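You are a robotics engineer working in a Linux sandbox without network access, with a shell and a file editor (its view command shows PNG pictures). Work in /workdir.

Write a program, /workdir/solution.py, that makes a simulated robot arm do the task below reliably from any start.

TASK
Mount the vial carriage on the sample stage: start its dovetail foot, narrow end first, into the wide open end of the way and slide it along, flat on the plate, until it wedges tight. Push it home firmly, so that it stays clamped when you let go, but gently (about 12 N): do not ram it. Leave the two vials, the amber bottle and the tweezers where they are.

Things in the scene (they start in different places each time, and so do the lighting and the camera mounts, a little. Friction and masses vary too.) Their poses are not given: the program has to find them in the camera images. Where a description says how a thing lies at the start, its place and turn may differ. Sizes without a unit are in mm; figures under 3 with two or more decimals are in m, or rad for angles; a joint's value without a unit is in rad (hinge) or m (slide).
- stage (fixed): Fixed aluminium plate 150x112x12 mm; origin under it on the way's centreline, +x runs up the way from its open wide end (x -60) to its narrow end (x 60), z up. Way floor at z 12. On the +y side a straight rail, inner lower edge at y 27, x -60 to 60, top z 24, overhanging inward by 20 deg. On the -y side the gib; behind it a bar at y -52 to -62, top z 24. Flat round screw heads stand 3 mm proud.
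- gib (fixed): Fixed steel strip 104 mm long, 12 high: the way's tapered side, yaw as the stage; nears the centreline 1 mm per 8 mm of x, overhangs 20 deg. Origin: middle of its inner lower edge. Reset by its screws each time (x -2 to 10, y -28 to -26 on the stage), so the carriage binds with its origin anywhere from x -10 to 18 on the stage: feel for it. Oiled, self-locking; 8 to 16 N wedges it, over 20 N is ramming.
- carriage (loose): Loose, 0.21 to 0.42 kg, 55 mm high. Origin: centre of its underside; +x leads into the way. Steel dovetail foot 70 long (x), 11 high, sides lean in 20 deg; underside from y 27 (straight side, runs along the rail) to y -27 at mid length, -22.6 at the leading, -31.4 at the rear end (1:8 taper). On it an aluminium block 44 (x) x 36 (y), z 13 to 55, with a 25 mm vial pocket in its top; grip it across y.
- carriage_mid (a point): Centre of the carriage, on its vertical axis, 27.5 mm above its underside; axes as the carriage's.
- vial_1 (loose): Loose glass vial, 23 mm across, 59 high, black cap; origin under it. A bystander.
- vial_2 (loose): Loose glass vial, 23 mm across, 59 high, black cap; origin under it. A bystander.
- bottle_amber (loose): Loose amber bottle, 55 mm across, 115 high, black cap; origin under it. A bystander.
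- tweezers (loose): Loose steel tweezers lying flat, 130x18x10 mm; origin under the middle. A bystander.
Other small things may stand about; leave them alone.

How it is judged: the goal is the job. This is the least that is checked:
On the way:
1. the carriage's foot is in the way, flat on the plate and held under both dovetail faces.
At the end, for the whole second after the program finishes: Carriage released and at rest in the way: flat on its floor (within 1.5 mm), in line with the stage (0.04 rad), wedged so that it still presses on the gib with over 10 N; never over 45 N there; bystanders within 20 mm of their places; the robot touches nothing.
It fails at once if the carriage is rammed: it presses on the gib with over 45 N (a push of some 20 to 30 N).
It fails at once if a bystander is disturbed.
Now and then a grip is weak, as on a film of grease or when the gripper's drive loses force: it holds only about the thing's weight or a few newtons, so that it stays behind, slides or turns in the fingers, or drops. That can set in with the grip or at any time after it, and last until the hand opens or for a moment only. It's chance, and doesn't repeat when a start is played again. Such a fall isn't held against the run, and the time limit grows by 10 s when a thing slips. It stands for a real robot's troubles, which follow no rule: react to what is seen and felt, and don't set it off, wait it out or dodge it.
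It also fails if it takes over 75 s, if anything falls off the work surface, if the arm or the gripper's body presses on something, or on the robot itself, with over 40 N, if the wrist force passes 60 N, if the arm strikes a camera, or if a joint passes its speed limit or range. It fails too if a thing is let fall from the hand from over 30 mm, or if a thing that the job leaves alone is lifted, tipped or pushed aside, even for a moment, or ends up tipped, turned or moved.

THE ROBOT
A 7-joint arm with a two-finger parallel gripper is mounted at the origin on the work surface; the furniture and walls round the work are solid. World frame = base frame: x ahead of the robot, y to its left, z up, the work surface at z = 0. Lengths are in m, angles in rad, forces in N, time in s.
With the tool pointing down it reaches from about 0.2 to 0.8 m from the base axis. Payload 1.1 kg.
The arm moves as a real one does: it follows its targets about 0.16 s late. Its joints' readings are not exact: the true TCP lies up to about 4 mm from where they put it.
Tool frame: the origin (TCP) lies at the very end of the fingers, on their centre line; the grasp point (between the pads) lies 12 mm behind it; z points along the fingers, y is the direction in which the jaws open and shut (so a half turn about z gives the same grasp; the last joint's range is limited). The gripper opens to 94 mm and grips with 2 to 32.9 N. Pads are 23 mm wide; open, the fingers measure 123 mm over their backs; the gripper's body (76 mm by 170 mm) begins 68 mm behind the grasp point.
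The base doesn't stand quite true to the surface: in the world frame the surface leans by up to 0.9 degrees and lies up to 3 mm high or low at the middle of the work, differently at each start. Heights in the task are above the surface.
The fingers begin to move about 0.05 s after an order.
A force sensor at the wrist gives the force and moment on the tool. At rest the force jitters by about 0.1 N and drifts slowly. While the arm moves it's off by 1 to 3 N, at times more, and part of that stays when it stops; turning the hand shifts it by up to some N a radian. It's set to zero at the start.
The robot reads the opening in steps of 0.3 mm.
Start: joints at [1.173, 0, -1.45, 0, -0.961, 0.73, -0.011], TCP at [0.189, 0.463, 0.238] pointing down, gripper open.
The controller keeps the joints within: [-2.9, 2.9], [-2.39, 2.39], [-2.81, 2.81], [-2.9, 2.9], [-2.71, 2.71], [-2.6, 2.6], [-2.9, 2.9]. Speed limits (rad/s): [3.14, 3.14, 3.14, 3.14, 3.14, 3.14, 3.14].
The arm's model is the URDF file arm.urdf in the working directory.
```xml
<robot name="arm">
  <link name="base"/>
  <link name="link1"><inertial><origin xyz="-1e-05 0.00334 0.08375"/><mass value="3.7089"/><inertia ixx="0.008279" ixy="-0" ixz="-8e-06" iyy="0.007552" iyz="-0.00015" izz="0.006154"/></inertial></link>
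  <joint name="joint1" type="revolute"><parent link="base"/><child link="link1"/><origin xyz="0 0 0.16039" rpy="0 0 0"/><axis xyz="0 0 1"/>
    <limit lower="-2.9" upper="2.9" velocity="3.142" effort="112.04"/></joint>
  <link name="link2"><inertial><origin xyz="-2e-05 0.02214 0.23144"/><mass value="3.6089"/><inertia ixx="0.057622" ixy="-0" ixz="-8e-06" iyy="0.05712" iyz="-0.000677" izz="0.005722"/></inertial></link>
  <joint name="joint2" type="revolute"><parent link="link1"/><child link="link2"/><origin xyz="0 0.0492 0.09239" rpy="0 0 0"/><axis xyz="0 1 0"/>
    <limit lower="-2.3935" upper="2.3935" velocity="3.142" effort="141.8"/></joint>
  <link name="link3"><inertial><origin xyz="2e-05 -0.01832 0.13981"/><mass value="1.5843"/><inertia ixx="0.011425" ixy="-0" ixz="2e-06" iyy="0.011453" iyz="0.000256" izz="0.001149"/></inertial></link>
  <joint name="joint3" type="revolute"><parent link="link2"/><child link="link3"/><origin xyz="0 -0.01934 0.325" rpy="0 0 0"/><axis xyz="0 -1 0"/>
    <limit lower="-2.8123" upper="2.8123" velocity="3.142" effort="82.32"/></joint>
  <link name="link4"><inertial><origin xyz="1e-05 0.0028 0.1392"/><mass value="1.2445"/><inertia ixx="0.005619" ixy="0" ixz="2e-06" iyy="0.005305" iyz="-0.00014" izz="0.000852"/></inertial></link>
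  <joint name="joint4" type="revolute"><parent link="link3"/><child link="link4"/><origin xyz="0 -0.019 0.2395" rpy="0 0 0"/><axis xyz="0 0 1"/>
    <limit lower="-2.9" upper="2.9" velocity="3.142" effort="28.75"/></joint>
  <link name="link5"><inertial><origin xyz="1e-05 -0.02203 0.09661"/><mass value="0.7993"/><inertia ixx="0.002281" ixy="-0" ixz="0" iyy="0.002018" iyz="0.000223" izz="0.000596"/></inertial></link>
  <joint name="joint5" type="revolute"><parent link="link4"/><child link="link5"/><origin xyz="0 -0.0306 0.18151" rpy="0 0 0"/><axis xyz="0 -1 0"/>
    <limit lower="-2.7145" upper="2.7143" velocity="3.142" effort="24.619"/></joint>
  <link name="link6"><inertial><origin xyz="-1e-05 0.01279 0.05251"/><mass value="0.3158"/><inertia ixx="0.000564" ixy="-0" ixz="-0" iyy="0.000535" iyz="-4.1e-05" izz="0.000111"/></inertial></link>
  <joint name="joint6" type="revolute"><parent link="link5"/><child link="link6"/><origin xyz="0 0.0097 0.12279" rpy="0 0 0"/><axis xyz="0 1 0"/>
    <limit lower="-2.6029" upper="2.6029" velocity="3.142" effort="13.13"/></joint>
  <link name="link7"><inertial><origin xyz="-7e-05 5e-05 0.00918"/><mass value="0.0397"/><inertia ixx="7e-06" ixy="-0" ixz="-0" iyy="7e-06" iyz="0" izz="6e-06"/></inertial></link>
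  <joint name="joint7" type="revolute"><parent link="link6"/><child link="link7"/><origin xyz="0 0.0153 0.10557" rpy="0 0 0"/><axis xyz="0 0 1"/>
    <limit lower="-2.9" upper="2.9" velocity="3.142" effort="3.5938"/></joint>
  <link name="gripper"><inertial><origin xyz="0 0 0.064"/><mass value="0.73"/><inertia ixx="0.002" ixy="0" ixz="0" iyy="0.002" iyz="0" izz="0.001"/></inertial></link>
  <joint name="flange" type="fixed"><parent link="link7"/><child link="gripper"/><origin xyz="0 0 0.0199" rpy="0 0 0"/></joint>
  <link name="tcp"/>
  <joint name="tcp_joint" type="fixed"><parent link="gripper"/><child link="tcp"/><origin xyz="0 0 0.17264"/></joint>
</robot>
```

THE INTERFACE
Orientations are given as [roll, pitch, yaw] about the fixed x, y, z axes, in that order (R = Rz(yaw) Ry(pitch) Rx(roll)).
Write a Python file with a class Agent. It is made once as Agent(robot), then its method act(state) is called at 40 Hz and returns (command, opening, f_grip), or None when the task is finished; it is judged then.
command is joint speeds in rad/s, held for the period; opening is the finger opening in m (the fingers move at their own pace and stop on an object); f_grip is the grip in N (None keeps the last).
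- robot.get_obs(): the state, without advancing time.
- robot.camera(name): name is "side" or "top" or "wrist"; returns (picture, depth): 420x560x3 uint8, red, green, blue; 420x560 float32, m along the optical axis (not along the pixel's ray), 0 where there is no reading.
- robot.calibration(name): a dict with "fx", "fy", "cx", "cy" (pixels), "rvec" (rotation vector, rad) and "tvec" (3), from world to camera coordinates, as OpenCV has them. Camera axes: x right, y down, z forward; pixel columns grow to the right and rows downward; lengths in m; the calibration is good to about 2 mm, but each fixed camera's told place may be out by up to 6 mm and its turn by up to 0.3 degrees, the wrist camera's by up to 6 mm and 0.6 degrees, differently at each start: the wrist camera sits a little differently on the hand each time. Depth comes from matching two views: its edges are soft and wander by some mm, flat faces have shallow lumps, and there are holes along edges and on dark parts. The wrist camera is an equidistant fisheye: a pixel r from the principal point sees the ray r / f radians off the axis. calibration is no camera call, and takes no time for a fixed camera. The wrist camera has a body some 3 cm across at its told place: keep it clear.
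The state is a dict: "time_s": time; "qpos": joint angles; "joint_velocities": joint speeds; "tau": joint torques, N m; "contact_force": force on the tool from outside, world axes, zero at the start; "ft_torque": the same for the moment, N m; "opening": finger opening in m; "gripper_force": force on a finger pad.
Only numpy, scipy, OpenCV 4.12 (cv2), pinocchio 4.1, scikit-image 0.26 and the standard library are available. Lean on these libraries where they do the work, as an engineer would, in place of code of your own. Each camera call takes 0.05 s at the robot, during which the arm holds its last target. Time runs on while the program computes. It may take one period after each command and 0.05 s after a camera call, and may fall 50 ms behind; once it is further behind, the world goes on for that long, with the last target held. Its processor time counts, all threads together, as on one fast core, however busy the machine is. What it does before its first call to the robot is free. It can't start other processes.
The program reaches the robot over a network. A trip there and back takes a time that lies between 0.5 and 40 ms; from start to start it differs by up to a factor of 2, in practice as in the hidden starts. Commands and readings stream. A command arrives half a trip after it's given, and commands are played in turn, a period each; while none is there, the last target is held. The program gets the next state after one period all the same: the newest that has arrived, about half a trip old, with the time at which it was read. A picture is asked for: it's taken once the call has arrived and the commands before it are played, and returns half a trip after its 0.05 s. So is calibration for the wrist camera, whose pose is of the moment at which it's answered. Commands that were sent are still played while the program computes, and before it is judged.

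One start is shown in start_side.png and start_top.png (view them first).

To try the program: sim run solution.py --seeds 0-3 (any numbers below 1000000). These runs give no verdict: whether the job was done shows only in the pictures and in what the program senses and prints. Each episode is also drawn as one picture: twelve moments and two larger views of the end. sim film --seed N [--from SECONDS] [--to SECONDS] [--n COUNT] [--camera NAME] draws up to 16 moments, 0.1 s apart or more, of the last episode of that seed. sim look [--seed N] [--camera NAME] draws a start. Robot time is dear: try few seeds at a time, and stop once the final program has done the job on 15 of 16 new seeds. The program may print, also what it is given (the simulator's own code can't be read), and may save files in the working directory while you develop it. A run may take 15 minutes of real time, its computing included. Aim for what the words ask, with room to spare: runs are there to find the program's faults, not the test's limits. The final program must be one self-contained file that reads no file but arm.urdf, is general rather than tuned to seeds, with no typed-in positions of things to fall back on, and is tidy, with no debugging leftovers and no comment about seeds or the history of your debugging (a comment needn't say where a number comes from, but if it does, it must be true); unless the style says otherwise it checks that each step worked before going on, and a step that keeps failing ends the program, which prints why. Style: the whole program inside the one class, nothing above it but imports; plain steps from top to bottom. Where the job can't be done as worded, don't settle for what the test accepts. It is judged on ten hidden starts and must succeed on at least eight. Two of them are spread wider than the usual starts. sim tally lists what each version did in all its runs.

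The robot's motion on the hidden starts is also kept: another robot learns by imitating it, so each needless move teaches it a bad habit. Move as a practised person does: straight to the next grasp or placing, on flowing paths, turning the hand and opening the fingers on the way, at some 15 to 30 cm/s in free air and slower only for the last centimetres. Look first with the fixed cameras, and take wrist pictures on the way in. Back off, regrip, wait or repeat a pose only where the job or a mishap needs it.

View /workdir/start_side.png

View /workdir/start_top.png

```bash
cd /workdir; ls -la; sim --help; sim run --help; sim look --help; sim film --help; nproc; python -V
```

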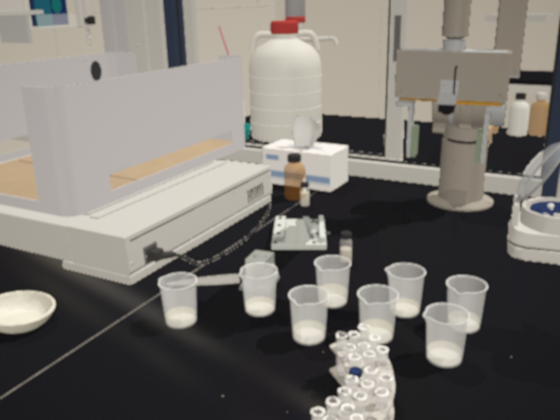

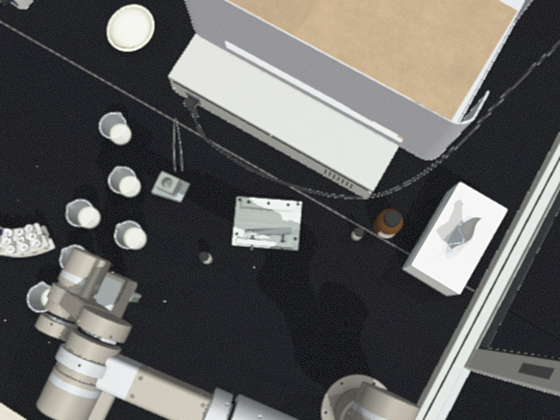

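```text
total 696
drwxr-xr-x  3 agent agent   4096 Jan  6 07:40 .
drwxr-xr-x 23 root  root    4096 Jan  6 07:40 ..
-rw-r--r--  1 agent agent   3451 Jan  1  1970 arm.urdf
drwxr-xr-x  2 agent agent   4096 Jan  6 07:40 pics
-rw-r--r--  1 agent agent 257618 Jan  1  1970 start_side.png
-rw-r--r--  1 agent agent 436926 Jan  1  1970 start_top.png
usage: sim [-h] {run,look,film,tally} ...

positional arguments:
  {run,look,film,tally}

options:
  -h, --help            show this help message and exit
usage: sim run [-h] [--seeds SEEDS] [--film] program

positional arguments:
  program

options:
  -h, --help     show this help message and exit
  --seeds SEEDS
  --film
usage: sim look [-h] [--seed SEED] [--camera CAMERA]

options:
  -h, --help       show this help message and exit
  --seed SEED
  --camera CAMERA
usage: sim film [-h] [--seed SEED] [--from START] [--to STOP] [--n N]
                [--camera CAMERA]

options:
  -h, --help       show this help message and exit
  --seed SEED
  --from START
  --to STOP
  --n N
  --camera CAMERA
4
Python 3.13.15
```

```bash
cd /workdir; mkdir -p data; cat > probe.py <<'E'
import numpy as np, pickle, time, os
class Agent:
    def __init__(s, robot):
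        s.r=robot
    def act(s, st):
        d={'st':st}
        for n in ('top','side','wrist'):
            d[n]=(s.r.camera(n), s.r.calibration(n))
        d['top2']=s.r.camera('top')
        k=len(os.listdir('data'))
        pickle.dump(d,open('data/p_%d_%d.pkl'%(time.time(),os.getpid()),'wb'))
        print(st, {n:d[n][1] for n in ('top','side','wrist')})
        return None
E
sim run probe.py --seeds 0-5; ls data pics
```

```text
seed 0: ran (1.51 s)
  peaks (forces smoothed over 0.04 s; joint_speed as a share of its limit): {'wrist_N': 0.02, 'joint_speed': 0.0}
  printed:
    {'time_s': 0.0, 'qpos': array([ 1.17249691e+00,  9.82577050e-04, -1.45152168e+00,  9.75564404e-05,
           -9.61323376e-01,  7.29581142e-01, -1.04903504e-02]), 'joint_velocities': array([-0.00217148, -0.00074381, -0.00126788, -0.00036678,  0.00151735,
            0.00400386,  0.00018783]), 'tau': array([-5.49416586e-02, -2.06088778e+01,  1.57845631e+01, -4.60933403e-01,
            1.32379204e+00,  1.57738582e-02,  1.46804211e-02]), 'contact_force': array([0., 0., 0.]), 'ft_torque': array([-0.00150987, -0.00097664, -0.00227108]), 'gripper_force': 0.0, 'opening': 0.09387} {'top': {'fx': 587.8129779537802, 'fy': 587.8129779537802, 'cx': 277.1542604876772, 'cy': 211.39586292811398, 'rvec': array([ 2.11741504, -2.11320421,  0.20218021]), 'tvec': array([0.18562187, 0.46040913, 1.27582391])}, 'side': {'fx': 601.0339026749552, 'fy': 601.0339026749552, 'cx': 284.2381051564939, 'cy': 202.97866333022938, 'rvec': array([ 0.03893575,  2.5672863 , -1.80567092]), 'tvec': array([ 0.43750214, -0.01235804,  1.50713792])}, 'wrist': {'fx': 325.19226210127806, 'fy': 325.19226210127806, 'cx': 282.2945370207532, 'cy': 214.14705626520478, 'rvec': array([-2.79851841,  0.54981642,  0.08136301]), 'tvec': array([-0.0046044 ,  0.44066684,  0.54163   ])}}
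seed 1: ran (1.52 s)
  peaks (forces smoothed over 0.04 s; joint_speed as a share of its limit): {'wrist_N': 0.02, 'joint_speed': 0.0}
  printed:
    {'time_s': 0.0, 'qpos': array([ 1.17251007e+00,  9.79448239e-04, -1.45151783e+00,  9.58209096e-05,
           -9.61322153e-01,  7.29606495e-01, -1.05027200e-02]), 'joint_velocities': array([-0.00181433, -0.00015888,  0.0020211 ,  0.00169428,  0.00212004,
            0.00236519,  0.00072707]), 'tau': array([-2.09465982e-01, -2.02375472e+01,  2.05581603e+01, -4.65752809e-01,
            1.37539739e+00, -1.84502462e-03,  1.44949901e-02]), 'contact_force': array([0., 0., 0.]), 'ft_torque': array([ 0.00224112, -0.00512759,  0.00151705]), 'gripper_force': 0.0, 'opening': 0.09387} {'top': {'fx': 587.8129779537802, 'fy': 587.8129779537802, 'cx': 277.1542604876772, 'cy': 211.39586292811398, 'rvec': array([ 2.12076317, -2.16063371,  0.17816287]), 'tvec': array([0.17789075, 0.42499057, 1.28729763])}, 'side': {'fx': 601.0339026749552, 'fy': 601.0339026749552, 'cx': 284.2381051564939, 'cy': 202.97866333022938, 'rvec': array([ 0.04324267,  2.55832563, -1.77909774]), 'tvec': array([ 0.43056393, -0.01904726,  1.52829925])}, 'wrist': {'fx': 325.19226210127806, 'fy': 325.19226210127806, 'cx': 282.2945370207532, 'cy': 214.14705626520478, 'rvec': array([-2.79853336,  0.5498069 ,  0.08136478]), 'tvec': array([-0.00460515,  0.44066968,  0.5416352 ])}}
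seed 2: ran (1.51 s)
  peaks (forces smoothed over 0.04 s; joint_speed as a share of its limit): {'wrist_N': 0.01, 'joint_speed': 0.0}
  printed:
    {'time_s': 0.0, 'qpos': array([ 1.17250959e+00,  9.90673083e-04, -1.45152756e+00,  9.54891232e-05,
           -9.61328608e-01,  7.29600936e-01, -1.04983835e-02]), 'joint_velocities': array([ 1.32512777e-03,  6.33465366e-04,  1.23216495e-03, -1.72366926e-03,
            4.59939441e-04, -4.20527078e-05,  4.36723433e-04]), 'tau': array([-1.70740770e-02, -2.06888932e+01,  1.57658019e+01, -4.55221614e-01,
            1.31958275e+00,  2.15183006e-02, -2.51887538e-03]), 'contact_force': array([0., 0., 0.]), 'ft_torque': array([ 0.00056442,  0.00294461, -0.00160375]), 'gripper_force': 0.0, 'opening': 0.09387} {'top': {'fx': 587.8129779537802, 'fy': 587.8129779537802, 'cx': 277.1542604876772, 'cy': 211.39586292811398, 'rvec': array([ 2.07936432, -2.14432499,  0.18906486]), 'tvec': array([0.18793372, 0.43815809, 1.29901042])}, 'side': {'fx': 601.0339026749552, 'fy': 601.0339026749552, 'cx': 284.2381051564939, 'cy': 202.97866333022938, 'rvec': array([-0.0563526 , -2.57997125,  1.78159156]), 'tvec': array([ 0.45921558, -0.02825604,  1.51192725])}, 'wrist': {'fx': 325.19226210127806, 'fy': 325.19226210127806, 'cx': 282.2945370207532, 'cy': 214.14705626520478, 'rvec': array([-2.79851627,  0.54981929,  0.08136206]), 'tvec': array([-0.00461178,  0.44066883,  0.54162834])}}
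seed 3: ran (1.52 s)
  peaks (forces smoothed over 0.04 s; joint_speed as a share of its limit): {'wrist_N': 0.01, 'joint_speed': 0.0}
  printed:
    {'time_s': 0.0, 'qpos': array([ 1.17249408e+00,  9.88958158e-04, -1.45153287e+00,  8.56885103e-05,
           -9.61313235e-01,  7.29593191e-01, -1.04963617e-02]), 'joint_velocities': array([ 6.07689772e-05,  9.58845352e-04, -1.52547834e-03, -9.45157170e-04,
            6.83120001e-04, -2.26680410e-03, -4.66335458e-04]), 'tau': array([  0.21312457, -15.90889608,  15.77307643,  -0.42565822,
             1.32205084,   0.02947444,   0.0176003 ]), 'contact_force': array([0., 0., 0.]), 'ft_torque': array([-0.00149156, -0.00207354, -0.00317081]), 'gripper_force': 0.0, 'opening': 0.09387} {'top': {'fx': 587.8129779537802, 'fy': 587.8129779537802, 'cx': 277.1542604876772, 'cy': 211.39586292811398, 'rvec': array([ 2.10168703, -2.12946305,  0.19740778]), 'tvec': array([0.18001434, 0.43789965, 1.29063239])}, 'side': {'fx': 601.0339026749552, 'fy': 601.0339026749552, 'cx': 284.2381051564939, 'cy': 202.97866333022938, 'rvec': array([-0.00925916,  2.5775701 , -1.78124331]), 'tvec': array([ 0.44918314, -0.01939335,  1.50236997])}, 'wrist': {'fx': 325.19226210127806, 'fy': 325.19226210127806, 'cx': 282.2945370207532, 'cy': 214.14705626520478, 'rvec': array([-2.79851273,  0.54983633,  0.0813515 ]), 'tvec': array([-0.00461194,  0.44066693,  0.5416291 ])}}
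seed 4: ran (1.52 s)
  peaks (forces smoothed over 0.04 s; joint_speed as a share of its limit): {'wrist_N': 0.02, 'joint_speed': 0.0}
  printed:
    {'time_s': 0.0, 'qpos': array([ 1.17250871e+00,  9.79647723e-04, -1.45151480e+00,  1.02997487e-04,
           -9.61320808e-01,  7.29603186e-01, -1.05104162e-02]), 'joint_velocities': array([-5.42354535e-04, -9.51673657e-04, -1.00445190e-03,  7.46845361e-04,
            7.58581148e-04, -2.47934733e-04,  6.83989248e-05]), 'tau': array([-1.42639749e-01, -2.02581013e+01,  2.05333249e+01, -4.68871915e-01,
            1.35875622e+00,  1.36225417e-02, -6.30037752e-03]), 'contact_force': array([0., 0., 0.]), 'ft_torque': array([ 0.00588952, -0.0042301 ,  0.00632467]), 'gripper_force': 0.0, 'opening': 0.09387} {'top': {'fx': 587.8129779537802, 'fy': 587.8129779537802, 'cx': 277.1542604876772, 'cy': 211.39586292811398, 'rvec': array([ 2.04238049, -2.20216165,  0.20755511]), 'tvec': array([0.19930828, 0.4499406 , 1.27404944])}, 'side': {'fx': 601.0339026749552, 'fy': 601.0339026749552, 'cx': 284.2381051564939, 'cy': 202.97866333022938, 'rvec': array([-0.03491056,  2.54390603, -1.7961562 ]), 'tvec': array([0.45867016, 0.02306798, 1.51861977])}, 'wrist': {'fx': 325.19226210127806, 'fy': 325.19226210127806, 'cx': 282.2945370207532, 'cy': 214.14705626520478, 'rvec': array([-2.79853294,  0.54981175,  0.08136164]), 'tvec': array([-0.004607  ,  0.44066963,  0.54163535])}}
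seed 5: ran (1.51 s)
  peaks (forces smoothed over 0.04 s; joint_speed as a share of its limit): {'wrist_N': 0.01, 'joint_speed': 0.0}
  printed:
    {'time_s': 0.0, 'qpos': array([ 1.17250657e+00,  9.84852624e-04, -1.45153131e+00,  8.74404584e-05,
           -9.61319130e-01,  7.29583505e-01, -1.05121886e-02]), 'joint_velocities': array([-0.00092425, -0.00181321,  0.00051079, -0.00017021,  0.0017252 ,
           -0.00228303, -0.00115478]), 'tau': array([-5.99553017e-02, -1.59748349e+01,  1.57812405e+01, -4.88853161e-01,
            1.30571799e+00,  1.58418595e-02,  2.11741686e-02]), 'contact_force': array([0., 0., 0.]), 'ft_torque': array([-0.00049773,  0.00133227,  0.00213564]), 'gripper_force': 0.0, 'opening': 0.09387} {'top': {'fx': 587.8129779537802, 'fy': 587.8129779537802, 'cx': 277.1542604876772, 'cy': 211.39586292811398, 'rvec': array([ 2.06687911, -2.14979136,  0.20232052]), 'tvec': array([0.18824987, 0.44265011, 1.29514513])}, 'side': {'fx': 601.0339026749552, 'fy': 601.0339026749552, 'cx': 284.2381051564939, 'cy': 202.97866333022938, 'rvec': array([ 0.07842474,  2.58024463, -1.77108277]), 'tvec': array([ 0.43342088, -0.04131679,  1.5134823 ])}, 'wrist': {'fx': 325.19226210127806, 'fy': 325.19226210127806, 'cx': 282.2945370207532, 'cy': 214.14705626520478, 'rvec': array([-2.79851792,  0.54981476,  0.08136497]), 'tvec': array([-0.00460809,  0.44066948,  0.54162816])}}
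6 run
data:
p_1799221612_919.pkl
p_1799221612_923.pkl
p_1799221612_926.pkl
p_1799221613_924.pkl
p_1799221619_965.pkl
p_1799221619_968.pkl

pics:
```

```bash
cd /workdir; cat > u.py <<'E'
import numpy as np, cv2, pickle, glob
def cloud(dep,c,fish=False):
    v,u=np.mgrid[:420,:560]
    x=(u-c['cx'])/c['fx'];y=(v-c['cy'])/c['fy']
    if fish:
        r=np.hypot(x,y);k=np.tan(r)/np.maximum(r,1e-9);x=x*k;y=y*k
    P=np.stack([x*dep,y*dep,dep],-1)
    R=cv2.Rodrigues(np.array(c['rvec']))[0]
    return (P-c['tvec'])@R
E
cat > v.py <<'E'
from u import *
rows=[];full=[]
for f in sorted(glob.glob('data/p_*')):
    d=pickle.load(open(f,'rb'))
    (im,dep),c=d['top']
    for n in ('top','side','wrist'):
        R=cv2.Rodrigues(d[n][1]['rvec'])[0];print(n,(-R.T@d[n][1]['tvec']).round(3),end=' ')
    print()
    P=cloud(dep,c)
    h=cv2.applyColorMap(np.clip((P[...,2]+.01)/.08*255,0,255).astype('uint8'),cv2.COLORMAP_TURBO);h[dep==0]=0
    s=np.s_[120:320,110:410]
    rows.append(cv2.resize(np.hstack([im[s][...,::-1],h[s]]),None,fx=1.6,fy=1.6,interpolation=cv2.INTER_CUBIC))
cv2.imwrite('a.png',np.hstack([np.vstack(rows[:3]),np.vstack(rows[3:])]))
(im,dep),c=d['wrist'];P=cloud(dep,c,True)
h=cv2.applyColorMap(np.clip((P[...,2]+.01)/.08*255,0,255).astype('uint8'),cv2.COLORMAP_TURBO);h[dep==0]=0
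a=np.hstack([im[...,::-1],h])
(im,dep),c=d['side'];P=cloud(dep,c)
h=cv2.applyColorMap(np.clip((P[...,2]+.01)/.08*255,0,255).astype('uint8'),cv2.COLORMAP_TURBO);h[dep==0]=0
cv2.imwrite('b.png',np.vstack([a,np.hstack([im[...,::-1],h])]))
E
python v.py
```

View /workdir/a.png

View /workdir/b.png

```text
top [0.202 0.178 1.342] side [0.462 1.413 0.503] wrist [0.223 0.534 0.391] 
top [0.218 0.18  1.338] side [0.486 1.422 0.512] wrist [0.223 0.534 0.391] 
top [0.183 0.165 1.353] side [0.454 1.412 0.508] wrist [0.223 0.534 0.391] 
top [0.184 0.157 1.362] side [0.484 1.411 0.521] wrist [0.223 0.534 0.391] 
top [0.215 0.181 1.337] side [0.473 1.425 0.514] wrist [0.223 0.534 0.391] 
top [0.178 0.16  1.361] side [0.491 1.405 0.514] wrist [0.223 0.534 0.391]
```

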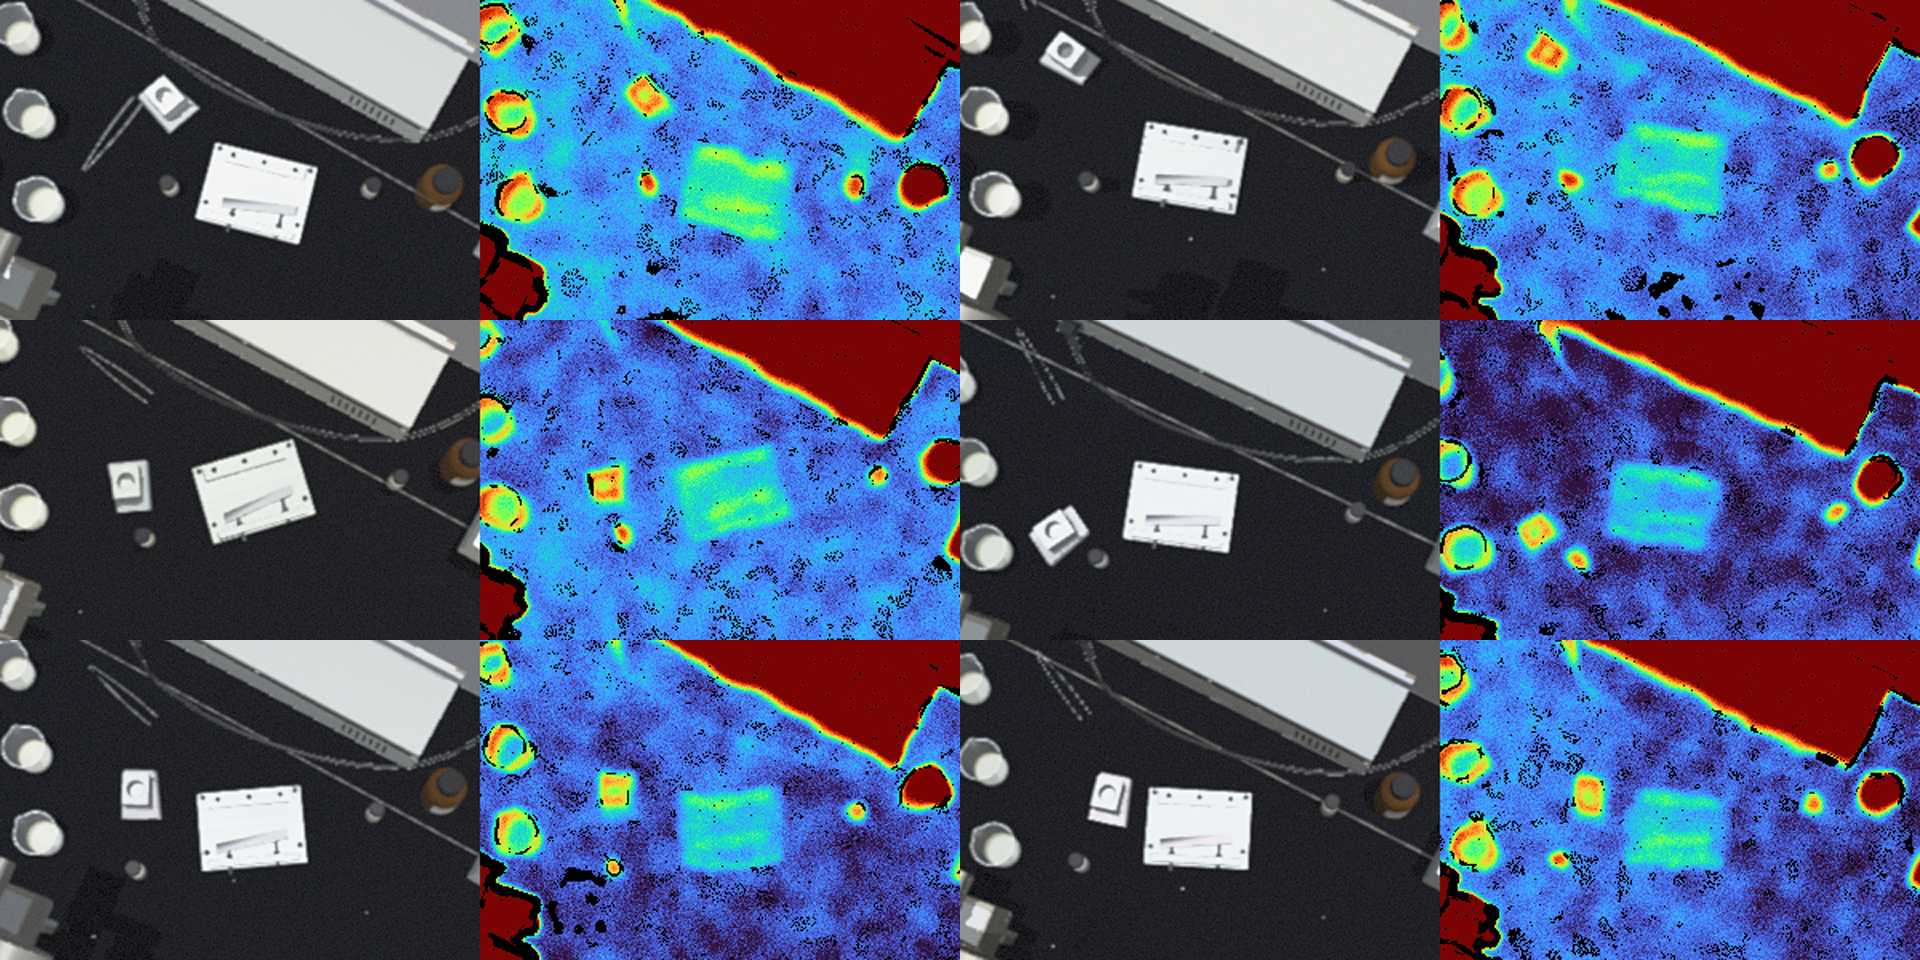

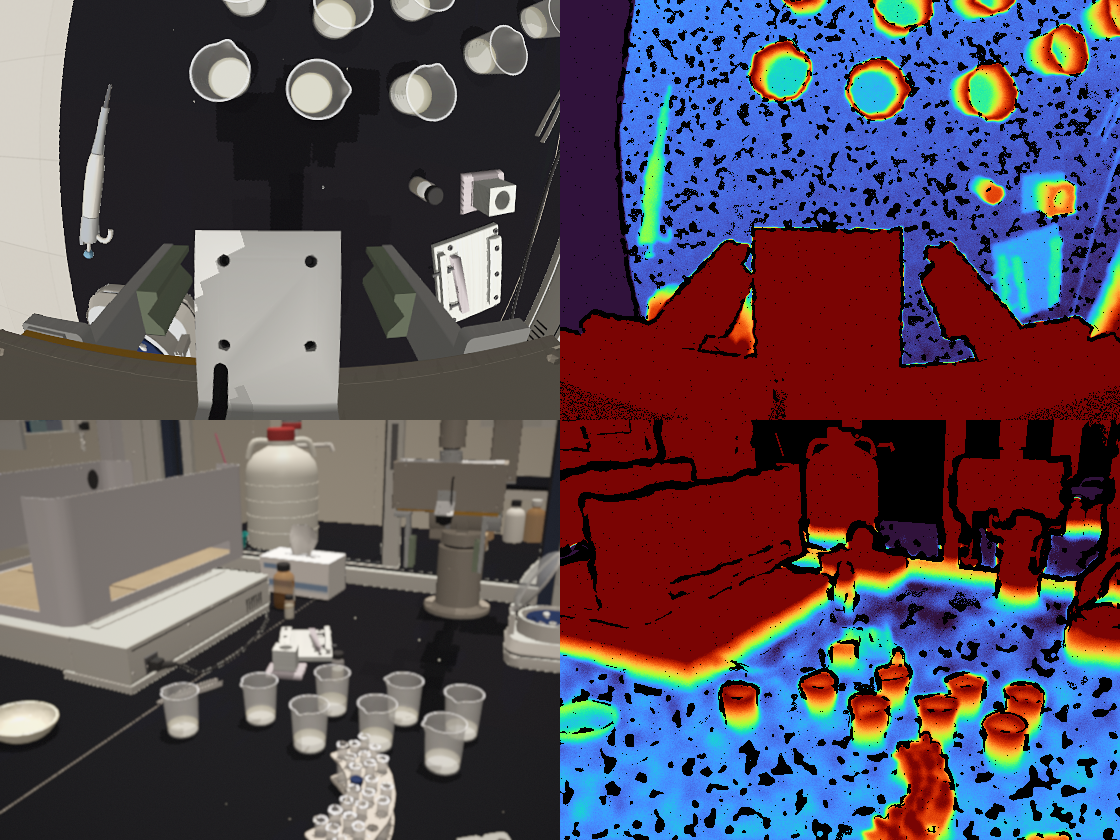

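```bash
cd /workdir; sed -i "s/        print(st.*/        pass/" probe.py; sim run probe.py --seeds 6-19 | tail -1; cat > v.py <<'E'
from u import *
import pinocchio as pin
rows=[];w=[]
for f in sorted(glob.glob('data/p_*')):
    d=pickle.load(open(f,'rb'))
    (im,dep),c=d['top']
    rows.append(cv2.resize(im[100:320,110:400,::-1],None,fx=1.35,fy=1.35,interpolation=cv2.INTER_CUBIC))
    w.append(d['wrist'][0][0][60:380,170:,::-1])
cv2.imwrite('a.png',np.vstack([np.hstack(rows[i:i+5]) for i in range(0,20,5)]))
cv2.imwrite('b.png',np.vstack([np.hstack(w[i:i+5]) for i in range(0,20,5)]))
m=pin.buildModelFromUrdf('arm.urdf');D=m.createData();pin.framesForwardKinematics(m,D,d['st']['qpos'])
T=D.oMf[m.getFrameId('tcp')].homogeneous
c=d['wrist'][1];C=np.eye(4);C[:3,:3]=cv2.Rodrigues(c['rvec'])[0];C[:3,3]=c['tvec']
np.set_printoptions(precision=4,suppress=True)
print(T);print(np.linalg.inv(C@T))
E
python v.py
```

View /workdir/a.png

View /workdir/b.png

```text
14 run
[[-0.3782 -0.9257 -0.0008  0.1889]
 [-0.9257  0.3782 -0.0016  0.4625]
 [ 0.0018  0.0001 -1.      0.2377]
 [ 0.      0.      0.      1.    ]]
[[ 0.0002  0.9576  0.288  -0.0789]
 [-1.      0.0002 -0.0001 -0.0047]
 [-0.0001 -0.288   0.9576 -0.1532]
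 [ 0.      0.      0.      1.    ]]
```

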